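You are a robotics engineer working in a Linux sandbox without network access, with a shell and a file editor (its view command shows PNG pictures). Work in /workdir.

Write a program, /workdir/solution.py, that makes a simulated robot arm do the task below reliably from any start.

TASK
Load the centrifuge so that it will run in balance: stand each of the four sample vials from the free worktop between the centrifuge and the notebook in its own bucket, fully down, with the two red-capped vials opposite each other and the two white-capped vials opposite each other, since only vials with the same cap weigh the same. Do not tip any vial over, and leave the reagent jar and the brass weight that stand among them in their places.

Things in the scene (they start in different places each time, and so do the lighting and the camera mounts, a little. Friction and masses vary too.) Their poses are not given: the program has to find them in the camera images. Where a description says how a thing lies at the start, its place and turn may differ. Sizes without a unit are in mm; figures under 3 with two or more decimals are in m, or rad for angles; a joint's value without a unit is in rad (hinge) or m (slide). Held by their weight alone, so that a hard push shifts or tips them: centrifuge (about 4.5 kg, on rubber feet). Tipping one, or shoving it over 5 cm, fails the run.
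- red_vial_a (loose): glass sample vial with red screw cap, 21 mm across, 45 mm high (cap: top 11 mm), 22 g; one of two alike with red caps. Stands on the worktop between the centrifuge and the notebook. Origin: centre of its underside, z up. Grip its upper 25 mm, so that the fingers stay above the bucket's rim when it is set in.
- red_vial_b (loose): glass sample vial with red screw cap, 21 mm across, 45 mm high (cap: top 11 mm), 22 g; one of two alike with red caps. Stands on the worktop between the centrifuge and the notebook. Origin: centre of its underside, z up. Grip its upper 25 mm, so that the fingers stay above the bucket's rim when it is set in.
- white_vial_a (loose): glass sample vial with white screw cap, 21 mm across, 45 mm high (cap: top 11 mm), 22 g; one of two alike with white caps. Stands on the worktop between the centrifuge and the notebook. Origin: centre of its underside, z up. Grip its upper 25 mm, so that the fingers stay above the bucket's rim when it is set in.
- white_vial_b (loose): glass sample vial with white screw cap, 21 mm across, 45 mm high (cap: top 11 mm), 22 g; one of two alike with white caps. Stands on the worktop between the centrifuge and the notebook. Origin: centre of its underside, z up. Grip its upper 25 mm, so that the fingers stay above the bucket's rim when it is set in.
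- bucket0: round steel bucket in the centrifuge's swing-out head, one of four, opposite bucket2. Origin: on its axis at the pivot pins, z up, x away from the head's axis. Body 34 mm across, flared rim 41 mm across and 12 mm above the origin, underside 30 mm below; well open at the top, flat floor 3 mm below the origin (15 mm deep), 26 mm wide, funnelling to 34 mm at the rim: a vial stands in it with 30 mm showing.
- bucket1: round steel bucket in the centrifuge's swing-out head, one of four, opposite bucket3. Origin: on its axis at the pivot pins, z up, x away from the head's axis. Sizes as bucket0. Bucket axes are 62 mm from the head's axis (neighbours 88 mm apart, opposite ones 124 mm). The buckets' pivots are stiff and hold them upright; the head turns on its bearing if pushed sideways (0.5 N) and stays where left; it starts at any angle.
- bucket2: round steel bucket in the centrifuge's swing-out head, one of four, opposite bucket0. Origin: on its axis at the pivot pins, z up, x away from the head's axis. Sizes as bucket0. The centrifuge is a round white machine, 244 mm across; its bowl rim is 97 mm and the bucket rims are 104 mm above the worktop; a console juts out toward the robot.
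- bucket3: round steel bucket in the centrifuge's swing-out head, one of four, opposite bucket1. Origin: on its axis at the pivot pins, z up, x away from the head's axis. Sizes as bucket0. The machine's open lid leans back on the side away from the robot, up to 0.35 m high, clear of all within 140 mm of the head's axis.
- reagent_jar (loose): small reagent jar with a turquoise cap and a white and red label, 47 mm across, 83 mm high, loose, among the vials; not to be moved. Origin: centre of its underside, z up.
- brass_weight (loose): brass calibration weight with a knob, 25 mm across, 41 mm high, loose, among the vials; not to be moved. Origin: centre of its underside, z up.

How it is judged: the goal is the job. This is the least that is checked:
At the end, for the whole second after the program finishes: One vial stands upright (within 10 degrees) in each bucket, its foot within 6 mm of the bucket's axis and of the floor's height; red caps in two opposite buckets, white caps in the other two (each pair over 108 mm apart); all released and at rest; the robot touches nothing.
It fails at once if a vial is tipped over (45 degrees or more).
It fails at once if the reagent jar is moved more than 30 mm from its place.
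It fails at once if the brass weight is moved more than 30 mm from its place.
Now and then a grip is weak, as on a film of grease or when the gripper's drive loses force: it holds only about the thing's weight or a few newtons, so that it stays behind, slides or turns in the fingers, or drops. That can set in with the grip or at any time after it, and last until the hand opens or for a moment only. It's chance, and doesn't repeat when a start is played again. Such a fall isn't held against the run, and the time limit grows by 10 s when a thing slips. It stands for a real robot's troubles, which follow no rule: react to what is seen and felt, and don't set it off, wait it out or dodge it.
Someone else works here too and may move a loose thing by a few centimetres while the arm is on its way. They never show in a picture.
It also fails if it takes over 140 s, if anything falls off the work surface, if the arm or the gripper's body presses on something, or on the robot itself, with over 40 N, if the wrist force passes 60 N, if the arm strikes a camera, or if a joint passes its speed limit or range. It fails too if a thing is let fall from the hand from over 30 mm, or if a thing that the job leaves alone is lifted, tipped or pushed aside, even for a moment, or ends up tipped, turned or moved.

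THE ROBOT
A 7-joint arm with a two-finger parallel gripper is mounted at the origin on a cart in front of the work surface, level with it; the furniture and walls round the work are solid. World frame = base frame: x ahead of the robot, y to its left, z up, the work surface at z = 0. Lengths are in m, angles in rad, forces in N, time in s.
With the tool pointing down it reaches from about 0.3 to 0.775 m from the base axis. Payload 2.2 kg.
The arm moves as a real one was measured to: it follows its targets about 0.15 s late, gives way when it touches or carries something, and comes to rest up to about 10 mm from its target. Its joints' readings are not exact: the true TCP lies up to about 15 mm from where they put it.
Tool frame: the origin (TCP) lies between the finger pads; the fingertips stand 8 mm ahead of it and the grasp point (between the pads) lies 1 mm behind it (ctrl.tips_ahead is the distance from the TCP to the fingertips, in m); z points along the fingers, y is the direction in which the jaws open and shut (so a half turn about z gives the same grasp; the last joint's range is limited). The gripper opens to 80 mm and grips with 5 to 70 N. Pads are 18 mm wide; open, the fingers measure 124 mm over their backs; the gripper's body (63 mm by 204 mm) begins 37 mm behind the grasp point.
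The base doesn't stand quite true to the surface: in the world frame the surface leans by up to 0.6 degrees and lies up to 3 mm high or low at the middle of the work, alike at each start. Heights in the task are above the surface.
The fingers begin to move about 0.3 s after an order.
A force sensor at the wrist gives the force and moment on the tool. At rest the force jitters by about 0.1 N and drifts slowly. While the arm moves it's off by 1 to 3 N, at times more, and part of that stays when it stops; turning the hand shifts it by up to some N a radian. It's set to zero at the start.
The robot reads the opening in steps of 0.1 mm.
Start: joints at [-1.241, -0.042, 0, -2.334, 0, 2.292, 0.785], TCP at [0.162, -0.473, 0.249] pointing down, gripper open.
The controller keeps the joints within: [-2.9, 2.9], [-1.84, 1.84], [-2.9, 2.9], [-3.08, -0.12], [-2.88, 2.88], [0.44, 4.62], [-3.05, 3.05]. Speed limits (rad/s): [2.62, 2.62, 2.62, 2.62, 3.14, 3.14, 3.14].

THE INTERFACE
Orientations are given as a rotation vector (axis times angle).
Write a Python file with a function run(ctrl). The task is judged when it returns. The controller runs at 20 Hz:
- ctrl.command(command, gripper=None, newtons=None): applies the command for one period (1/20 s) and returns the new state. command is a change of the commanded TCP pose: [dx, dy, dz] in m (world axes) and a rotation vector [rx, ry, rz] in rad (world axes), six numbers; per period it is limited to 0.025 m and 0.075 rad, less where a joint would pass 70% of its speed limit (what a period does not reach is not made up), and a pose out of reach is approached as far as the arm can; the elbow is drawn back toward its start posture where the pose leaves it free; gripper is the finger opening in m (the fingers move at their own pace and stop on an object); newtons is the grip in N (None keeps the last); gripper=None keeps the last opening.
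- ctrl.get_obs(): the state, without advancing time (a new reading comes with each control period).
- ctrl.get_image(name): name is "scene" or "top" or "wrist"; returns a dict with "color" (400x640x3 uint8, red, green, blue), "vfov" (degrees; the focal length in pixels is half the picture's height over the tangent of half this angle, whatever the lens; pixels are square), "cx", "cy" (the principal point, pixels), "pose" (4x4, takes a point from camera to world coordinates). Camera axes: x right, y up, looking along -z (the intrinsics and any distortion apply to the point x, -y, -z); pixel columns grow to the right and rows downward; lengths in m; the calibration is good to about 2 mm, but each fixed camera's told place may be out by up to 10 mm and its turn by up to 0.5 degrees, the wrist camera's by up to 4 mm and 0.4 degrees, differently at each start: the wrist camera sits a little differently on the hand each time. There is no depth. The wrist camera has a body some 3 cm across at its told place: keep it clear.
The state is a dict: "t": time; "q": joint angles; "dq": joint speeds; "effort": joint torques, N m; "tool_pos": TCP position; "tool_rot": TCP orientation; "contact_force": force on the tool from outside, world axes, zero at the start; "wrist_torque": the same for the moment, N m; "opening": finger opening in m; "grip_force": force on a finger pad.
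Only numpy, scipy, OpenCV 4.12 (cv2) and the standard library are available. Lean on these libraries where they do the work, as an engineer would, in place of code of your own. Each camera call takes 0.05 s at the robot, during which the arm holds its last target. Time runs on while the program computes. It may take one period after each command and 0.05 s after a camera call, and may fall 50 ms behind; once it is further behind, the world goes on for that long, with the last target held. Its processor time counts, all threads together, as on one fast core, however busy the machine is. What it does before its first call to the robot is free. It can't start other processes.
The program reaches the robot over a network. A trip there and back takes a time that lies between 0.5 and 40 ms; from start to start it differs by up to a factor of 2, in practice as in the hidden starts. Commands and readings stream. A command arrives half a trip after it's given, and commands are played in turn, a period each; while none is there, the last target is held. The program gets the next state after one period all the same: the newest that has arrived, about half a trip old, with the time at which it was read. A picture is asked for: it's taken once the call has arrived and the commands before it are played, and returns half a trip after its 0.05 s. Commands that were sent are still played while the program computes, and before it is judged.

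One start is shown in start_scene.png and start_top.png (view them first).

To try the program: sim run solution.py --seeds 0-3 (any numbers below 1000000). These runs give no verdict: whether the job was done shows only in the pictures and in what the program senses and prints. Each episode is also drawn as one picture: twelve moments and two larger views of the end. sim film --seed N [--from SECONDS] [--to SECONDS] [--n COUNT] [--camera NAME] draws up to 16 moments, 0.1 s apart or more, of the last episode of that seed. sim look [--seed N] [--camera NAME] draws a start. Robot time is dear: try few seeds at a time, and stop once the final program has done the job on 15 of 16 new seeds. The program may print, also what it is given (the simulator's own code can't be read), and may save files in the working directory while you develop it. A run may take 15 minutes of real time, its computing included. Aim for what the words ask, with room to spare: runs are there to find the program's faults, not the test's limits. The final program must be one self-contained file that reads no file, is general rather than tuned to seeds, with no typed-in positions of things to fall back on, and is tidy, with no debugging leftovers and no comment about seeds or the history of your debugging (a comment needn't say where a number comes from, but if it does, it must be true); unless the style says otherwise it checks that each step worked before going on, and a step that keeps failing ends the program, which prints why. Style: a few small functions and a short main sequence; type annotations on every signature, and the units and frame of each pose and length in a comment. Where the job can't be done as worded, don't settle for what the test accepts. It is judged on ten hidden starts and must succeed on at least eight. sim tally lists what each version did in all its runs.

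View /workdir/start_scene.png

View /workdir/start_top.png

```bash
cd /workdir; ls -la; sim --help; sim run --help; sim look --help; sim film --help; nproc; python3 -V
```

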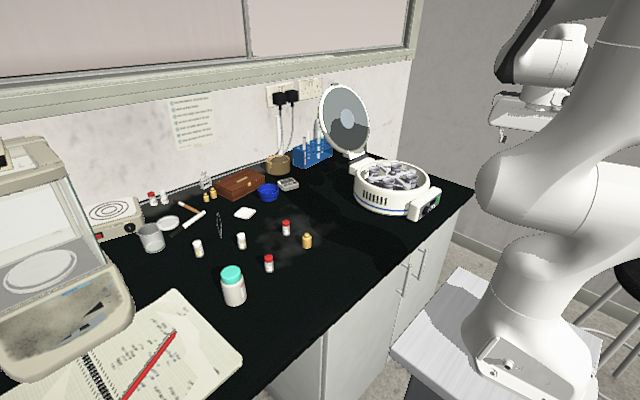

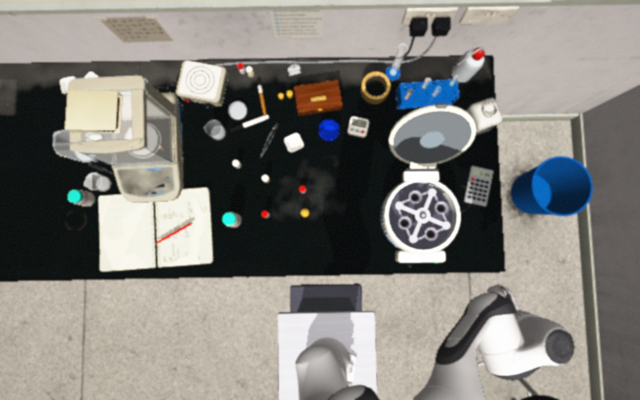

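```text
total 764
drwxr-xr-x  3 agent agent   4096 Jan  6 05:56 .
drwxr-xr-x 23 root  root    4096 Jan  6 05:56 ..
drwxr-xr-x  2 agent agent   4096 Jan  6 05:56 pics
-rw-r--r--  1 agent agent 382759 Jan  1  1970 start_scene.png
-rw-r--r--  1 agent agent 382818 Jan  1  1970 start_top.png
usage: sim [-h] {run,look,film,tally} ...

positional arguments:
  {run,look,film,tally}

options:
  -h, --help            show this help message and exit
usage: sim run [-h] [--seeds SEEDS] [--film] program

positional arguments:
  program

options:
  -h, --help     show this help message and exit
  --seeds SEEDS
  --film
usage: sim look [-h] [--seed SEED] [--camera CAMERA]

options:
  -h, --help       show this help message and exit
  --seed SEED
  --camera CAMERA
usage: sim film [-h] [--seed SEED] [--from START] [--to STOP] [--n N]
                [--camera CAMERA]

options:
  -h, --help       show this help message and exit
  --seed SEED
  --from START
  --to STOP
  --n N
  --camera CAMERA
4
Python 3.13.15
```

```bash
cd /workdir; mkdir -p d; cat > probe.py <<'E'
import numpy as np, pickle, time
def run(ctrl):
    o=ctrl.get_obs(); print(o); print([a for a in dir(ctrl) if not a.startswith('_')], ctrl.tips_ahead)
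    d={n:ctrl.get_image(n) for n in ("scene","top","wrist")}
    for n,i in d.items(): print(n,{k:(np.round(v,3) if k=='pose' else v) for k,v in i.items() if k!='color'})
    pickle.dump((o,d),open('d/p%d.pkl'%(time.time()*1000%1e8),'wb'))
E
sim run probe.py --seeds 0-1; ls d pics; for s in 1 2 3; do sim look --seed $s --camera top; done; sim look --seed 0 --camera wrist
```

```text
seed 0: ran (1.48 s)
  peaks (forces smoothed over 0.04 s; joint_speed as a share of its limit): {'wrist_N': 0.05, 'joint_speed': 0.0}
  printed:
    {'t': 0.0, 'q': array([-1.24110901e+00, -4.23731135e-02,  1.40736792e-04, -2.33633463e+00,
            5.66859218e-08,  2.29235218e+00,  7.85417545e-01]), 'dq': array([-0.00134437, -0.0004192 , -0.00110309, -0.00017981,  0.00062173,
            0.00190043,  0.00015261]), 'effort': array([  0.0711503 , -27.06448396,   0.04915248,  21.055565  ,
             0.46301089,   2.3753438 ,   0.04877001]), 'tool_pos': array([ 0.16167596, -0.47227893,  0.24860501]), 'tool_rot': array([-2.55521373e+00,  1.82609827e+00,  2.06153338e-03]), 'contact_force': array([0., 0., 0.]), 'wrist_torque': array([-0.00266473, -0.00172365, -0.00400818]), 'grip_force': 0.0, 'opening': 0.08054599999999999}
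    ['MotionError', 'command', 'get_image', 'get_obs', 'tips_ahead'] 0.008
    scene {'vfov': 65.87984770196434, 'cx': 321.1870596739966, 'cy': 200.19876823476912, 'pose': array([[-0.753,  0.344, -0.561, -0.004],
           [-0.658, -0.419,  0.626,  0.506],
           [-0.02 ,  0.84 ,  0.542,  0.545],
           [ 0.   ,  0.   ,  0.   ,  1.   ]])}
    top {'vfov': 51.34286864209731, 'cx': 324.60088407939674, 'cy': 204.54427538886398, 'pose': array([[-0.   ,  0.996, -0.093,  0.39 ],
           [-1.   ,  0.   ,  0.004,  0.007],
           [ 0.004,  0.093,  0.996,  1.392],
           [ 0.   ,  0.   ,  0.   ,  1.   ]])}
    wrist {'vfov': 56.96967555308469, 'cx': 318.8293047462586, 'cy': 197.6433452775907, 'pose': array([[-0.946,  0.305,  0.108,  0.176],
           [-0.324, -0.892, -0.316, -0.544],
           [-0.   , -0.334,  0.943,  0.333],
           [ 0.   ,  0.   ,  0.   ,  1.   ]])}
seed 1: ran (1.47 s)
  peaks (forces smoothed over 0.04 s; joint_speed as a share of its limit): {'wrist_N': 0.05, 'joint_speed': 0.0}
  printed:
    {'t': 0.0, 'q': array([-1.24109780e+00, -4.23628434e-02,  1.25108527e-04, -2.33634578e+00,
            3.22234504e-06,  2.29238182e+00,  7.85395395e-01]), 'dq': array([-1.14788921e-03,  7.98039644e-05,  1.46044322e-03,  9.82589030e-04,
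            7.90396629e-04,  8.80519810e-04,  5.37561940e-04]), 'effort': array([  0.07249505, -27.05447773,   0.05396284,  21.0674763 ,
             0.47192431,   2.37918689,   0.04861334]), 'tool_pos': array([ 0.16167452, -0.47228037,  0.24859768]), 'tool_rot': array([-2.55522989e+00,  1.82607961e+00,  2.04824359e-03]), 'contact_force': array([0., 0., 0.]), 'wrist_torque': array([ 0.00395531, -0.00904958,  0.00267741]), 'grip_force': 0.0, 'opening': 0.08054599999999999}
    ['MotionError', 'command', 'get_image', 'get_obs', 'tips_ahead'] 0.008
    scene {'vfov': 65.87984770196434, 'cx': 321.1870596739966, 'cy': 200.19876823476912, 'pose': array([[-0.718,  0.376, -0.586,  0.013],
           [-0.697, -0.391,  0.601,  0.525],
           [-0.003,  0.84 ,  0.543,  0.543],
           [ 0.   ,  0.   ,  0.   ,  1.   ]])}
    top {'vfov': 51.34286864209731, 'cx': 324.60088407939674, 'cy': 204.54427538886398, 'pose': array([[-0.019,  0.997, -0.069,  0.385],
           [-1.   , -0.019,  0.006, -0.002],
           [ 0.005,  0.069,  0.998,  1.384],
           [ 0.   ,  0.   ,  0.   ,  1.   ]])}
    wrist {'vfov': 56.96967555308469, 'cx': 318.8293047462586, 'cy': 197.6433452775907, 'pose': array([[-0.946,  0.305,  0.108,  0.176],
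           [-0.324, -0.892, -0.316, -0.544],
           [-0.   , -0.334,  0.943,  0.333],
           [ 0.   ,  0.   ,  0.   ,  1.   ]])}
2 run
d:
p15052095.pkl
p15052596.pkl

pics:
picture: /workdir/pics/look_1.png
picture: /workdir/pics/look_2.png
picture: /workdir/pics/look_3.png
picture: /workdir/pics/look_4.png
```

```bash
cd /workdir; python3 -c "
import cv2,numpy as np
ims=[cv2.imread(f'pics/look_{i}.png') for i in range(1,5)]
print([i.shape for i in ims])
cv2.imwrite('v.png',np.vstack([np.hstack(ims[:2]),np.hstack(ims[2:])]))
import pickle
from scipy.spatial.transform import Rotation as R
o,d=pickle.load(open('d/p15052095.pkl','rb'))
T=np.eye(4);T[:3,:3]=R.from_rotvec(o['tool_rot']).as_matrix();T[:3,3]=o['tool_pos']
print(T.round(3));print((np.linalg.inv(T)@d['wrist']['pose']).round(4)); print(d['wrist'].keys())
cv2.imwrite('v2.png',cv2.resize(d['top']['color'][30:290,180:520,::-1],None,fx=4,fy=4,interpolation=cv2.INTER_CUBIC))
"
```

View /workdir/v.png

View /workdir/v2.png

```text
[(400, 640, 3), (400, 640, 3), (400, 640, 3), (400, 640, 3)]
[[ 0.324 -0.946 -0.001  0.162]
 [-0.946 -0.324  0.002 -0.472]
 [-0.002  0.    -1.     0.249]
 [ 0.     0.     0.     1.   ]]
[[-2.000e-04  9.430e-01  3.327e-01  7.260e-02]
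 [ 1.000e+00  1.000e-04  5.000e-04  9.600e-03]
 [ 4.000e-04  3.327e-01 -9.430e-01 -8.450e-02]
 [ 0.000e+00  0.000e+00  0.000e+00  1.000e+00]]
dict_keys(['color', 'vfov', 'cx', 'cy', 'pose'])
```

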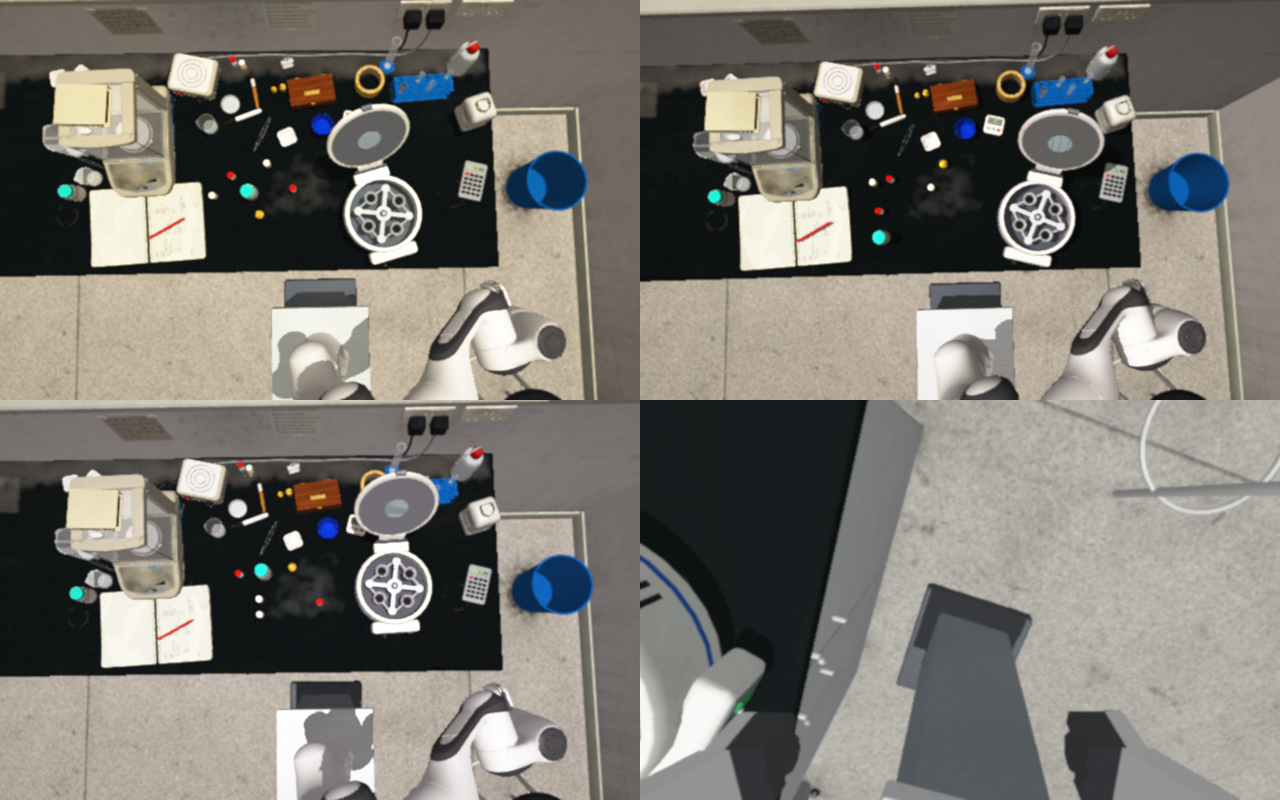

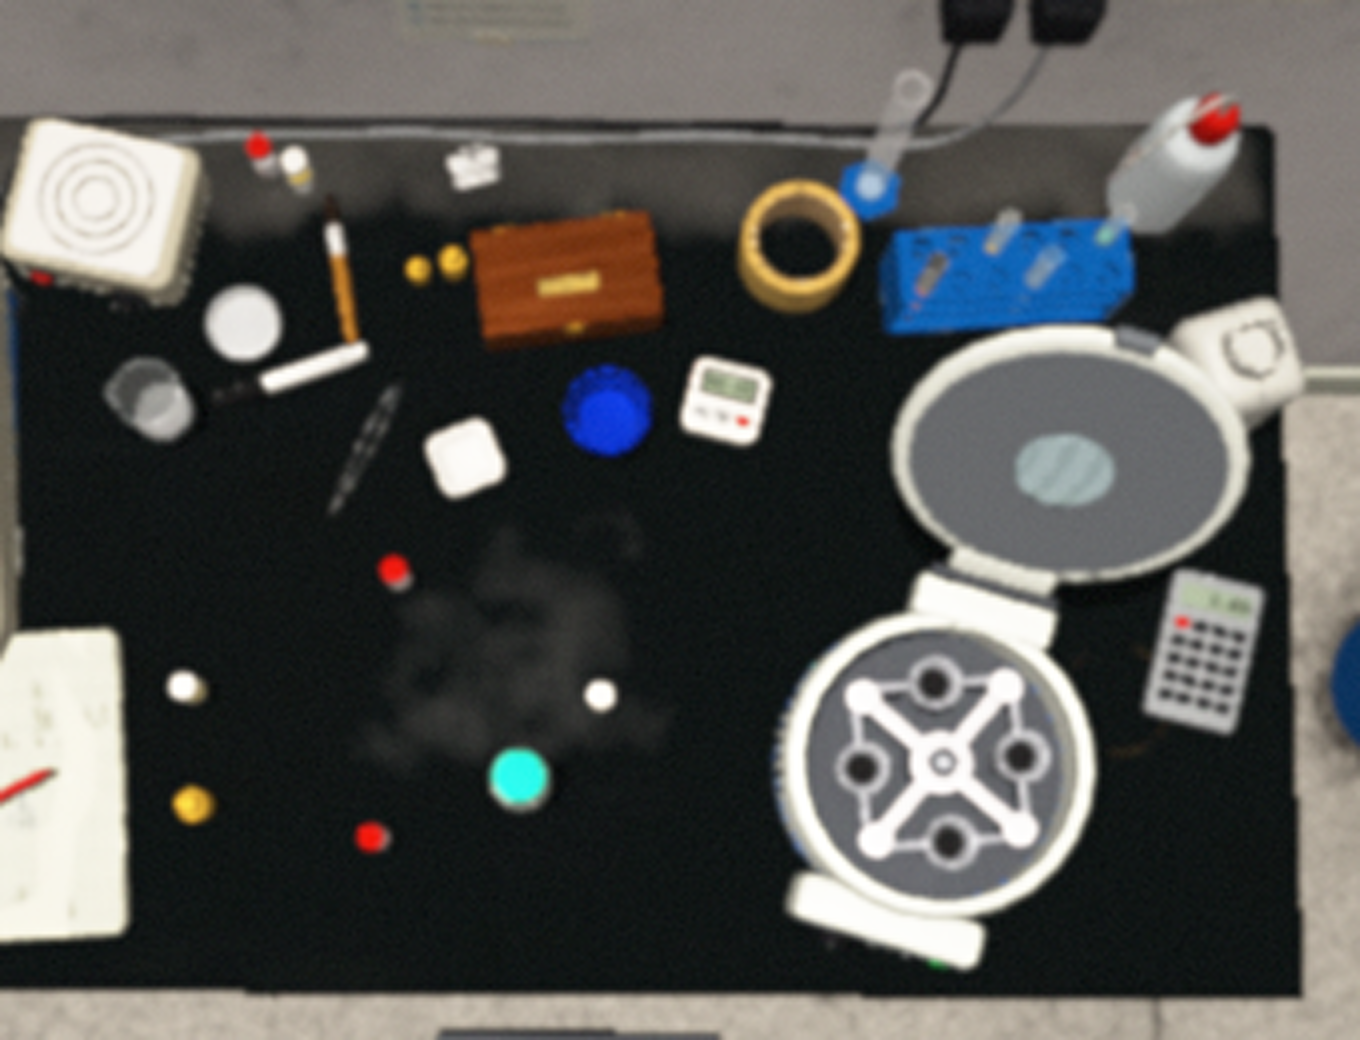

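```bash
cd /workdir; cat > lib.py <<'E'
import numpy as np, cv2, pickle, time
from scipy.spatial.transform import Rotation as R
def K(im):
    f=200/np.tan(np.radians(im['vfov'])/2); return f,im['cx'],im['cy']
def ray(im,uv):
    f,cx,cy=K(im); uv=np.asarray(uv,float)
    d=np.stack([(uv[...,0]-cx)/f,-(uv[...,1]-cy)/f,-np.ones(uv.shape[:-1])],-1)
    return d@im['pose'][:3,:3].T
def back(im,uv,z):
    d=ray(im,uv); o=im['pose'][:3,3]; return o+d*((z-o[2])/d[...,2:3])
def proj(im,p):
    f,cx,cy=K(im); c=(np.asarray(p)-im['pose'][:3,3])@im['pose'][:3,:3]
    return np.stack([cx+f*c[...,0]/-c[...,2],cy-f*c[...,1]/-c[...,2]],-1)
E
python3 -c "
from lib import *
o,d=pickle.load(open('d/p15052095.pkl','rb'))
im=d['top']
for n,uv,z in [('red',(394,570),.045),('white',(183,687),.045),('white',(600,695),.045),('red',(372,837),.045),('jar',(520,776),.083),('brass',(192,805),.04),('cent',(943,762),.104),('note',(120,630),0),('bal',(15,620),.05),('boat',(465,458),.01),('blue',(608,410),.02),('beaker',(150,400),.05)]:
  print(n,back(im,np.array(uv)/4-.375+[180,30],z).round(3))
"
cat lib.py > probe.py; cat >> probe.py <<'E'
def down(yaw): return R.from_euler('z',yaw)*R.from_rotvec([np.pi,0,0])
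def run(ctrl):
    o=ctrl.get_obs(); S=dict(p=o['tool_pos'].copy(),r=R.from_rotvec(o['tool_rot']))
    log=[];pics=[]
    def cmd(d,**k):
        o=ctrl.command(d,**k); S['p']=S['p']+d[:3]; S['r']=R.from_rotvec(d[3:])*S['r']; log.append((S['p'].copy(),S['r'].as_rotvec(),o)); return o
    def move(p,yaw,v=.3,hold=14):
        dp=np.array(p)-S['p']; dr=(down(yaw)*S['r'].inv()).as_rotvec()
        n=int(max(np.linalg.norm(dp)/v,np.linalg.norm(dr)/.8,.3)*20*1.5)+1
        s=(1-np.cos(np.linspace(0,np.pi,n+1)))/2
        for k in np.diff(s): cmd(np.r_[dp,dr]*k)
        for _ in range(hold): o=cmd(np.zeros(6))
        print(round(o['t'],2),np.round(p,3),'err mm',((o['tool_pos']-p)*1e3).round(1),'rot',np.degrees((R.from_rotvec(o['tool_rot'])*down(yaw).inv()).as_rotvec()).round(2),o['contact_force'].round(1))
    def snap(n='wrist'): pics.append((n,ctrl.get_obs(),ctrl.get_image(n)))
    def grip(w):
        for _ in range(25): cmd(np.zeros(6),gripper=w,newtons=20)
    snap(); snap('top'); snap('scene')
    move([.25,-.40,.36],-1.0); snap()
    move([.38,-.31,.30],0); snap()
    move([.40,-.31,.22],np.pi/2); snap()
    move([.40,-.31,.18],np.pi/2); snap()
    grip(.04); snap(); grip(0.0); snap(); grip(.045)
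    move([.40,-.31,.28],np.pi/2); snap()
    move([.45,.15,.30],np.pi/2); snap(); snap('scene')
    move([.45,.15,.30],0); snap()
    v=np.array([.433,.013]) 
    top=pics[1][2]; v=back(top,np.array([600,695])/4-.375+[180,30],.045)[:2]
    for z in (.16,.11,.08):
        move([*v,z],0); snap()
    for dx in (.002,.004,.006,.004,.002,0): move([v[0]+dx,v[1]+dx,.08],0,hold=8)
    v=back(top,np.array([394,570])/4-.375+[180,30],.045)[:2]
    move([*v,.13],0); snap()
    move([*v,.08],0); snap()
    pickle.dump((log,pics),open('d/probe0.pkl','wb'))
E
sim run probe.py --seeds 0
python3 -c "
from lib import *
log,pics=pickle.load(open('d/probe0.pkl','rb'))
ims=[p[2]['color'][...,::-1] for p in pics if p[0]=='wrist']
print(len(ims))
ims+= [ims[0]*0]*(18-len(ims))
for k in range(3): cv2.imwrite(f'v{k}.png',np.vstack([np.hstack(ims[6*k+2*i:6*k+2*i+2]) for i in range(3)]))
"
```

View /workdir/v0.png

View /workdir/v1.png

View /workdir/v2.png

```text
red [0.624 0.154 0.045]
white [0.527 0.325 0.045]
white [ 0.521 -0.014  0.045]
red [0.406 0.17  0.045]
jar [0.453 0.049 0.083]
brass [0.432 0.316 0.04 ]
cent [ 0.463 -0.279  0.104]
note [0.58  0.389 0.   ]
bal [0.581 0.461 0.05 ]
boat [0.725 0.099 0.01 ]
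blue [ 0.764 -0.022  0.02 ]
beaker [0.764 0.356 0.05 ]
seed 0: ran (35.68 s)
  peaks (forces smoothed over 0.04 s; joint_speed as a share of its limit): {'wrist_N': 2.59, 'joint_speed': 0.27}
  printed:
    1.68 [ 0.25 -0.4   0.36] err mm [-0.4 -1.9 -0.5] rot [-1.52  0.45 -0.72] [-0.3  0.2 -0.2]
    4.35 [ 0.38 -0.31  0.3 ] err mm [-4.2  2.2  0.4] rot [-0.09  0.99 -0.74] [-1.  -0.5 -0. ]
    8.07 [ 0.4  -0.31  0.22] err mm [-1.6  2.3  1.9] rot [ 0.83  0.67 -0.95] [-0.5 -1.4  0. ]
    9.32 [ 0.4  -0.31  0.18] err mm [-1.3  2.4 -1.9] rot [ 0.92  0.61 -0.96] [-0.7 -1.5  0. ]
    14.52 [ 0.4  -0.31  0.28] err mm [ 1.2  0.1 -0.4] rot [-0.22 -0.53 -0.9 ] [-0.8 -1.5 -0. ]
    17.63 [0.45 0.15 0.3 ] err mm [-0.6 -0.3 -0.8] rot [ 1.   -1.12  0.4 ] [-0.6 -1.5 -0.3]
    21.41 [0.45 0.15 0.3 ] err mm [-1.  -0.4 -1. ] rot [ 0.95 -0.95  0.43] [-1.2  0.   0.3]
    23.32 [ 0.521 -0.014  0.16 ] err mm [-3.8 -0.5 -0.4] rot [-0.12  0.7  -0.87] [-1.  -0.2  0.2]
    24.58 [ 0.521 -0.014  0.11 ] err mm [-2.6 -0.2 -1.6] rot [-0.36  0.75 -0.72] [-0.9 -0.3  0.1]
    25.85 [ 0.521 -0.014  0.08 ] err mm [-3.9 -0.2  0.1] rot [-0.34  0.83 -0.71] [-1.  -0.3  0.2]
    26.82 [ 0.523 -0.012  0.08 ] err mm [-4.4 -0.1  1. ] rot [-0.25  0.67 -0.52] [-1.  -0.4  0.1]
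    27.72 [ 0.525 -0.01   0.08 ] err mm [-4.8 -0.2  2. ] rot [-0.17  0.49 -0.34] [-0.8 -0.2 -0.1]
    28.62 [ 0.527 -0.008  0.08 ] err mm [-4.9 -0.3  2.4] rot [-0.11  0.35 -0.16] [-0.9 -0.2  0. ]
    29.52 [ 0.525 -0.01   0.08 ] err mm [-3.  -0.1  2.3] rot [-0.11  0.37 -0.36] [-0.9 -0.1  0.1]
    30.42 [ 0.523 -0.012  0.08 ] err mm [-1.3 -0.1  2. ] rot [-0.11  0.4  -0.58] [-0.8 -0.2  0.1]
    31.32 [ 0.521 -0.014  0.08 ] err mm [-1.   0.1  1. ] rot [-0.1   0.58 -0.79] [-0.8 -0.2  0.3]
    33.07 [0.624 0.154 0.13 ] err mm [-2.5  0.4  0.4] rot [ 1.15 -0.78  0.39] [-1.  -0.3  0.3]
    34.33 [0.624 0.154 0.08 ] err mm [-3.8 -0.9  0. ] rot [0.75 0.78 0.25] [-0.9 -0.3 -0.1]
seed 0 drawn, picture: /workdir/pics/film_3_0.png
1 run
15
```

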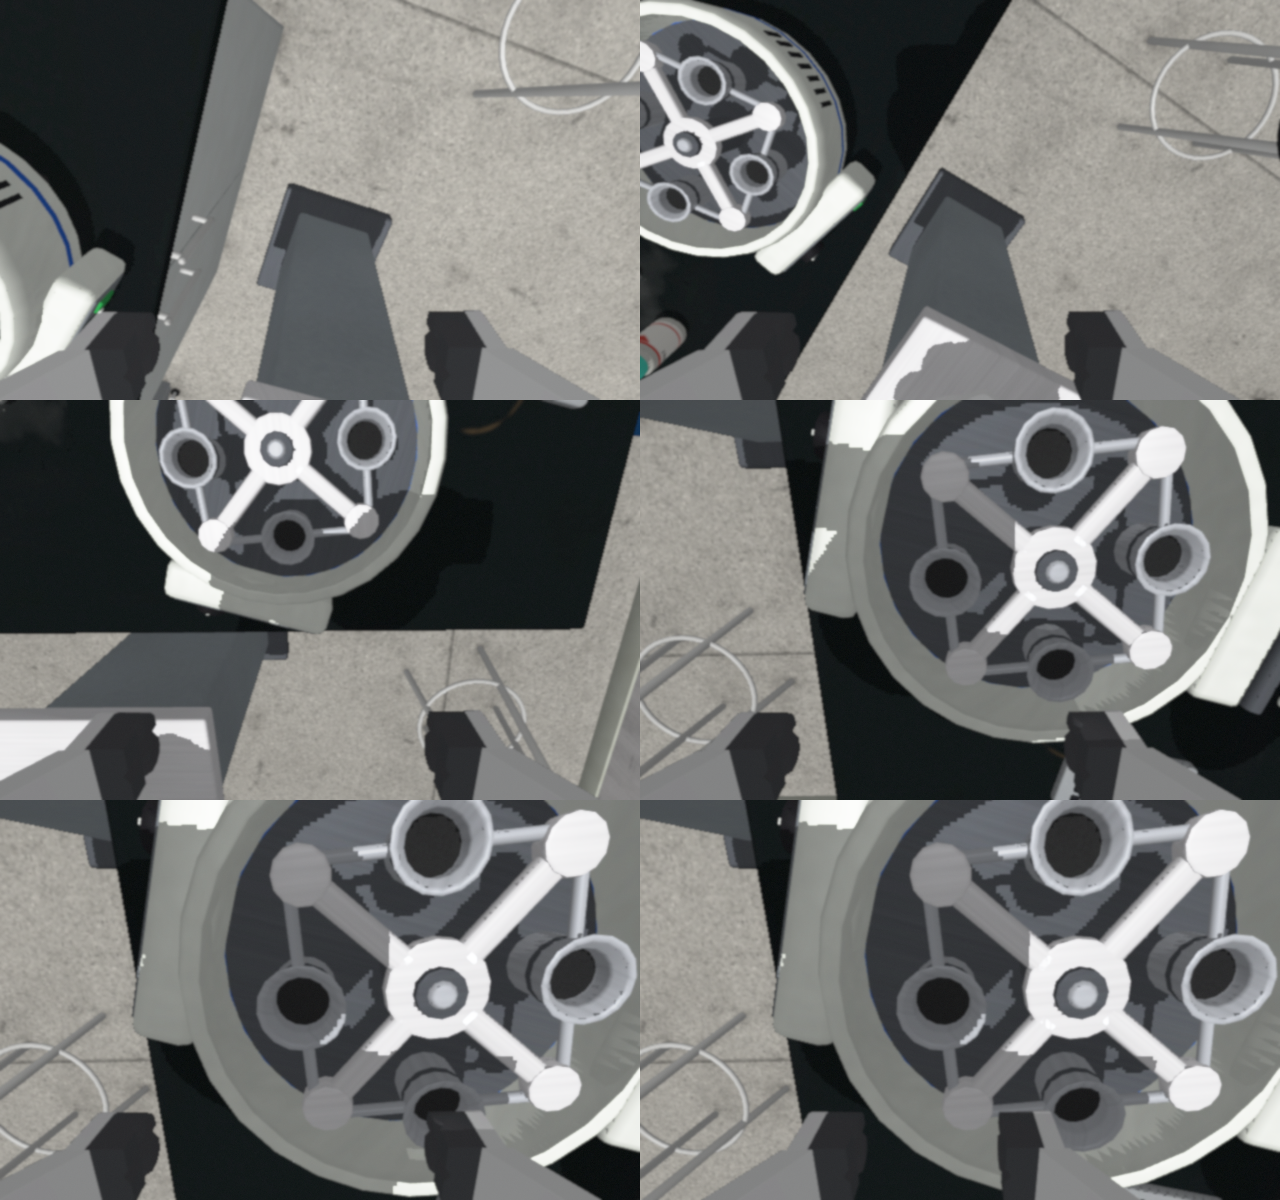

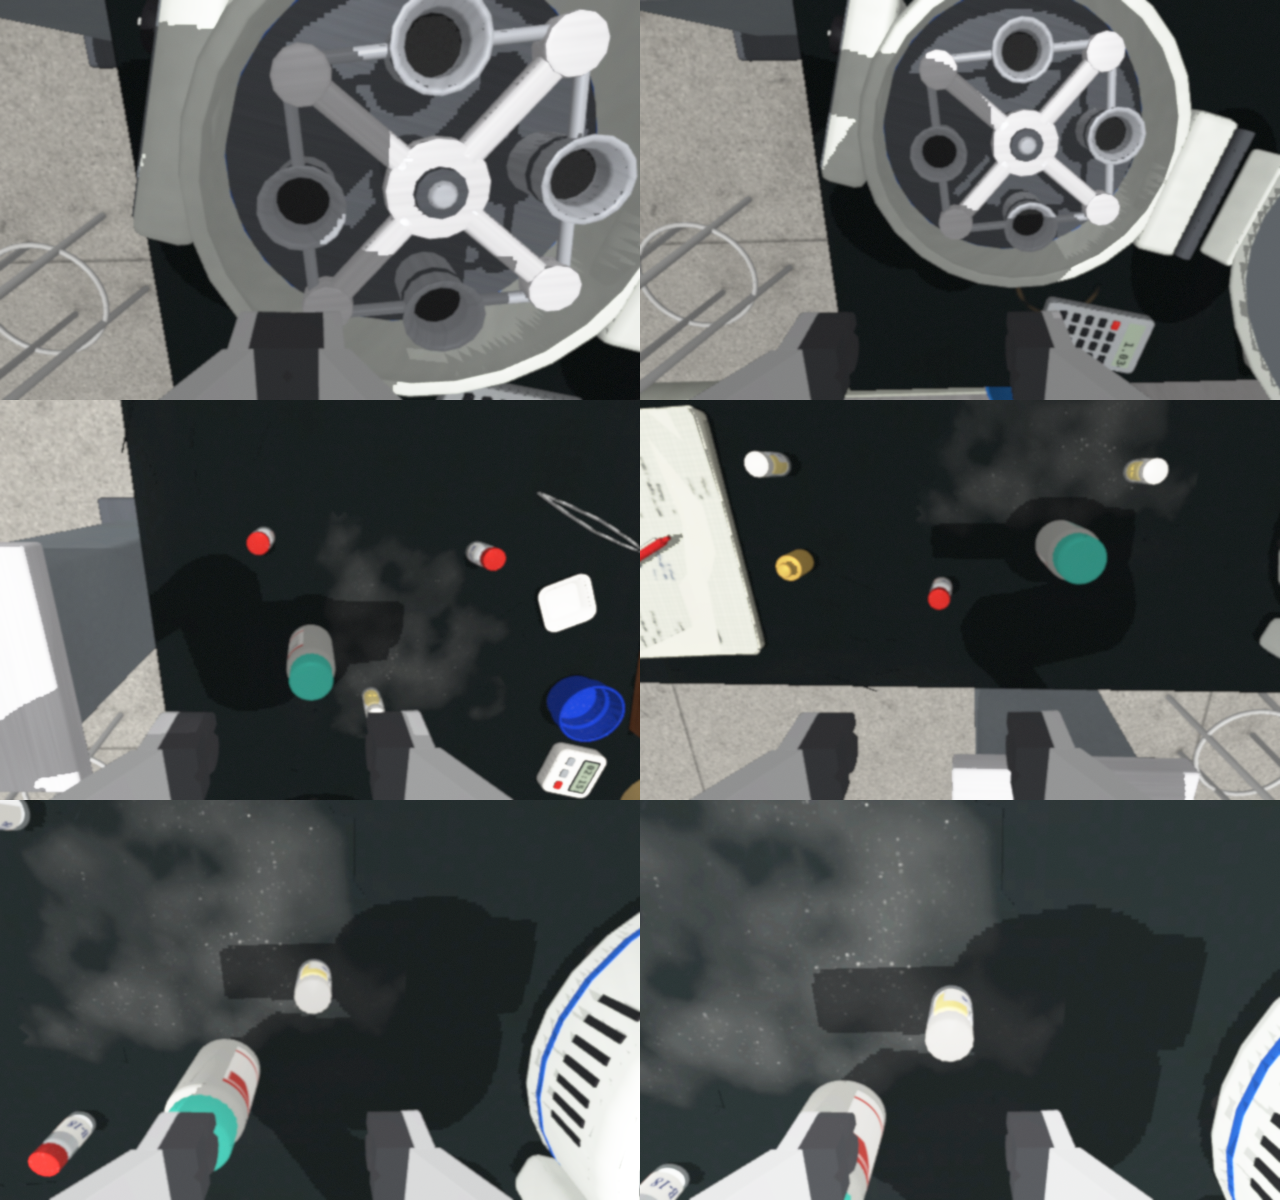

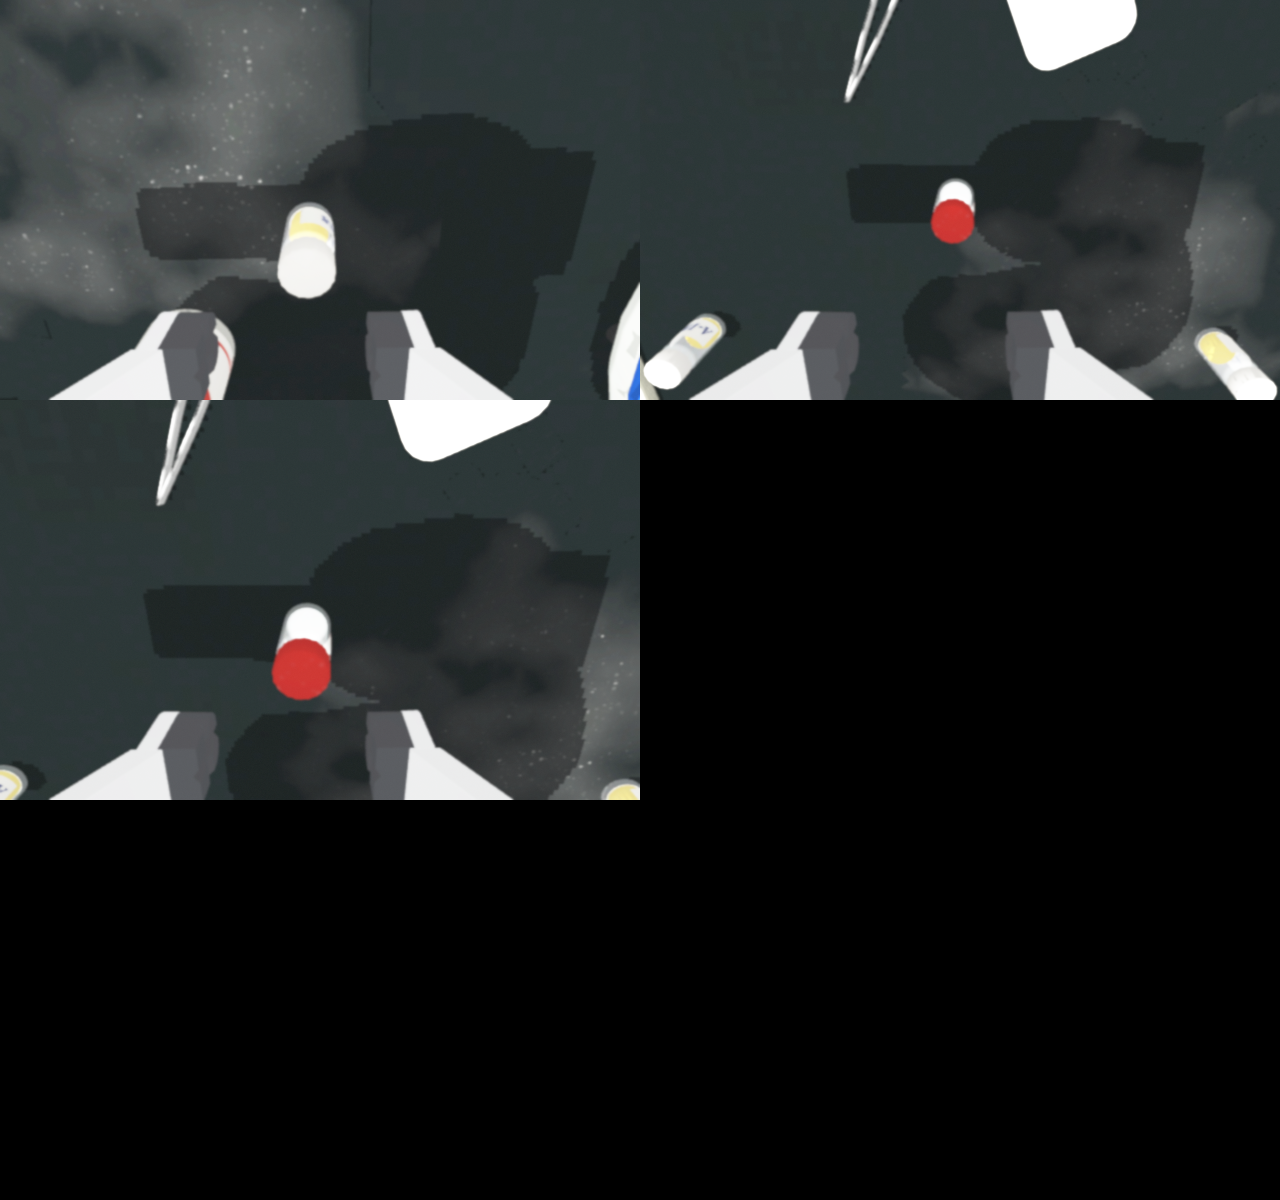

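```bash
cd /workdir; python3 -c "
from lib import *
log,pics=pickle.load(open('d/probe0.pkl','rb'))
ims=[p[2]['color'][...,::-1] for p in pics if p[0]=='wrist']
z=lambda a:cv2.resize(a,None,fx=4,fy=4,interpolation=cv2.INTER_CUBIC)
cv2.imwrite('v0.png',np.vstack([z(ims[12][190:400,130:450]),z(ims[14][190:400,130:450])]))
for p,r,o in log[-125:-0:2]: print(round(o['t'],2),(p*1e3).round(1),((o['tool_pos']-p)*1e3).round(1),o['contact_force'].round(1))
print([ (round(o['t'],2),round(o['opening'],4),round(o['grip_force'],1)) for p,r,o in log if 9.3<o['t']<12.2][::2])
"; python3 -c "import matplotlib"
```

View /workdir/v0.png

View /workdir/pics/film_3_0.png

```text
[(9.32, 0.0805, 0.0), (9.48, 0.0805, 0.0), (9.58, 0.0805, 0.0), (9.68, 0.0805, 0.0), (9.78, 0.0751, 0.0), (9.88, 0.0656, 0.0), (9.98, 0.0557, 0.0), (10.08, 0.0457, 0.0), (10.18, 0.0407, 0.0), (10.28, 0.0401, 0.0), (10.38, 0.04, 0.0), (10.48, 0.04, 0.0), (10.58, 0.04, 0.0), (10.75, 0.04, 0.0), (10.85, 0.04, 0.0), (10.95, 0.04, 0.0), (11.05, 0.0384, 0.0), (11.15, 0.03, 0.0), (11.25, 0.0202, 0.0), (11.35, 0.0102, 0.0), (11.45, 0.0019, 0.0), (11.55, 0.0004, 0.0), (11.65, 0.0004, 0.0), (11.75, 0.0004, 0.0), (11.85, 0.0004, 0.0), (11.95, 0.0004, 0.0), (12.12, 0.0004, 0.0)]
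Traceback (most recent call last):
  File "<string>", line 1, in <module>
    import matplotlib
ModuleNotFoundError: No module named 'matplotlib'
```

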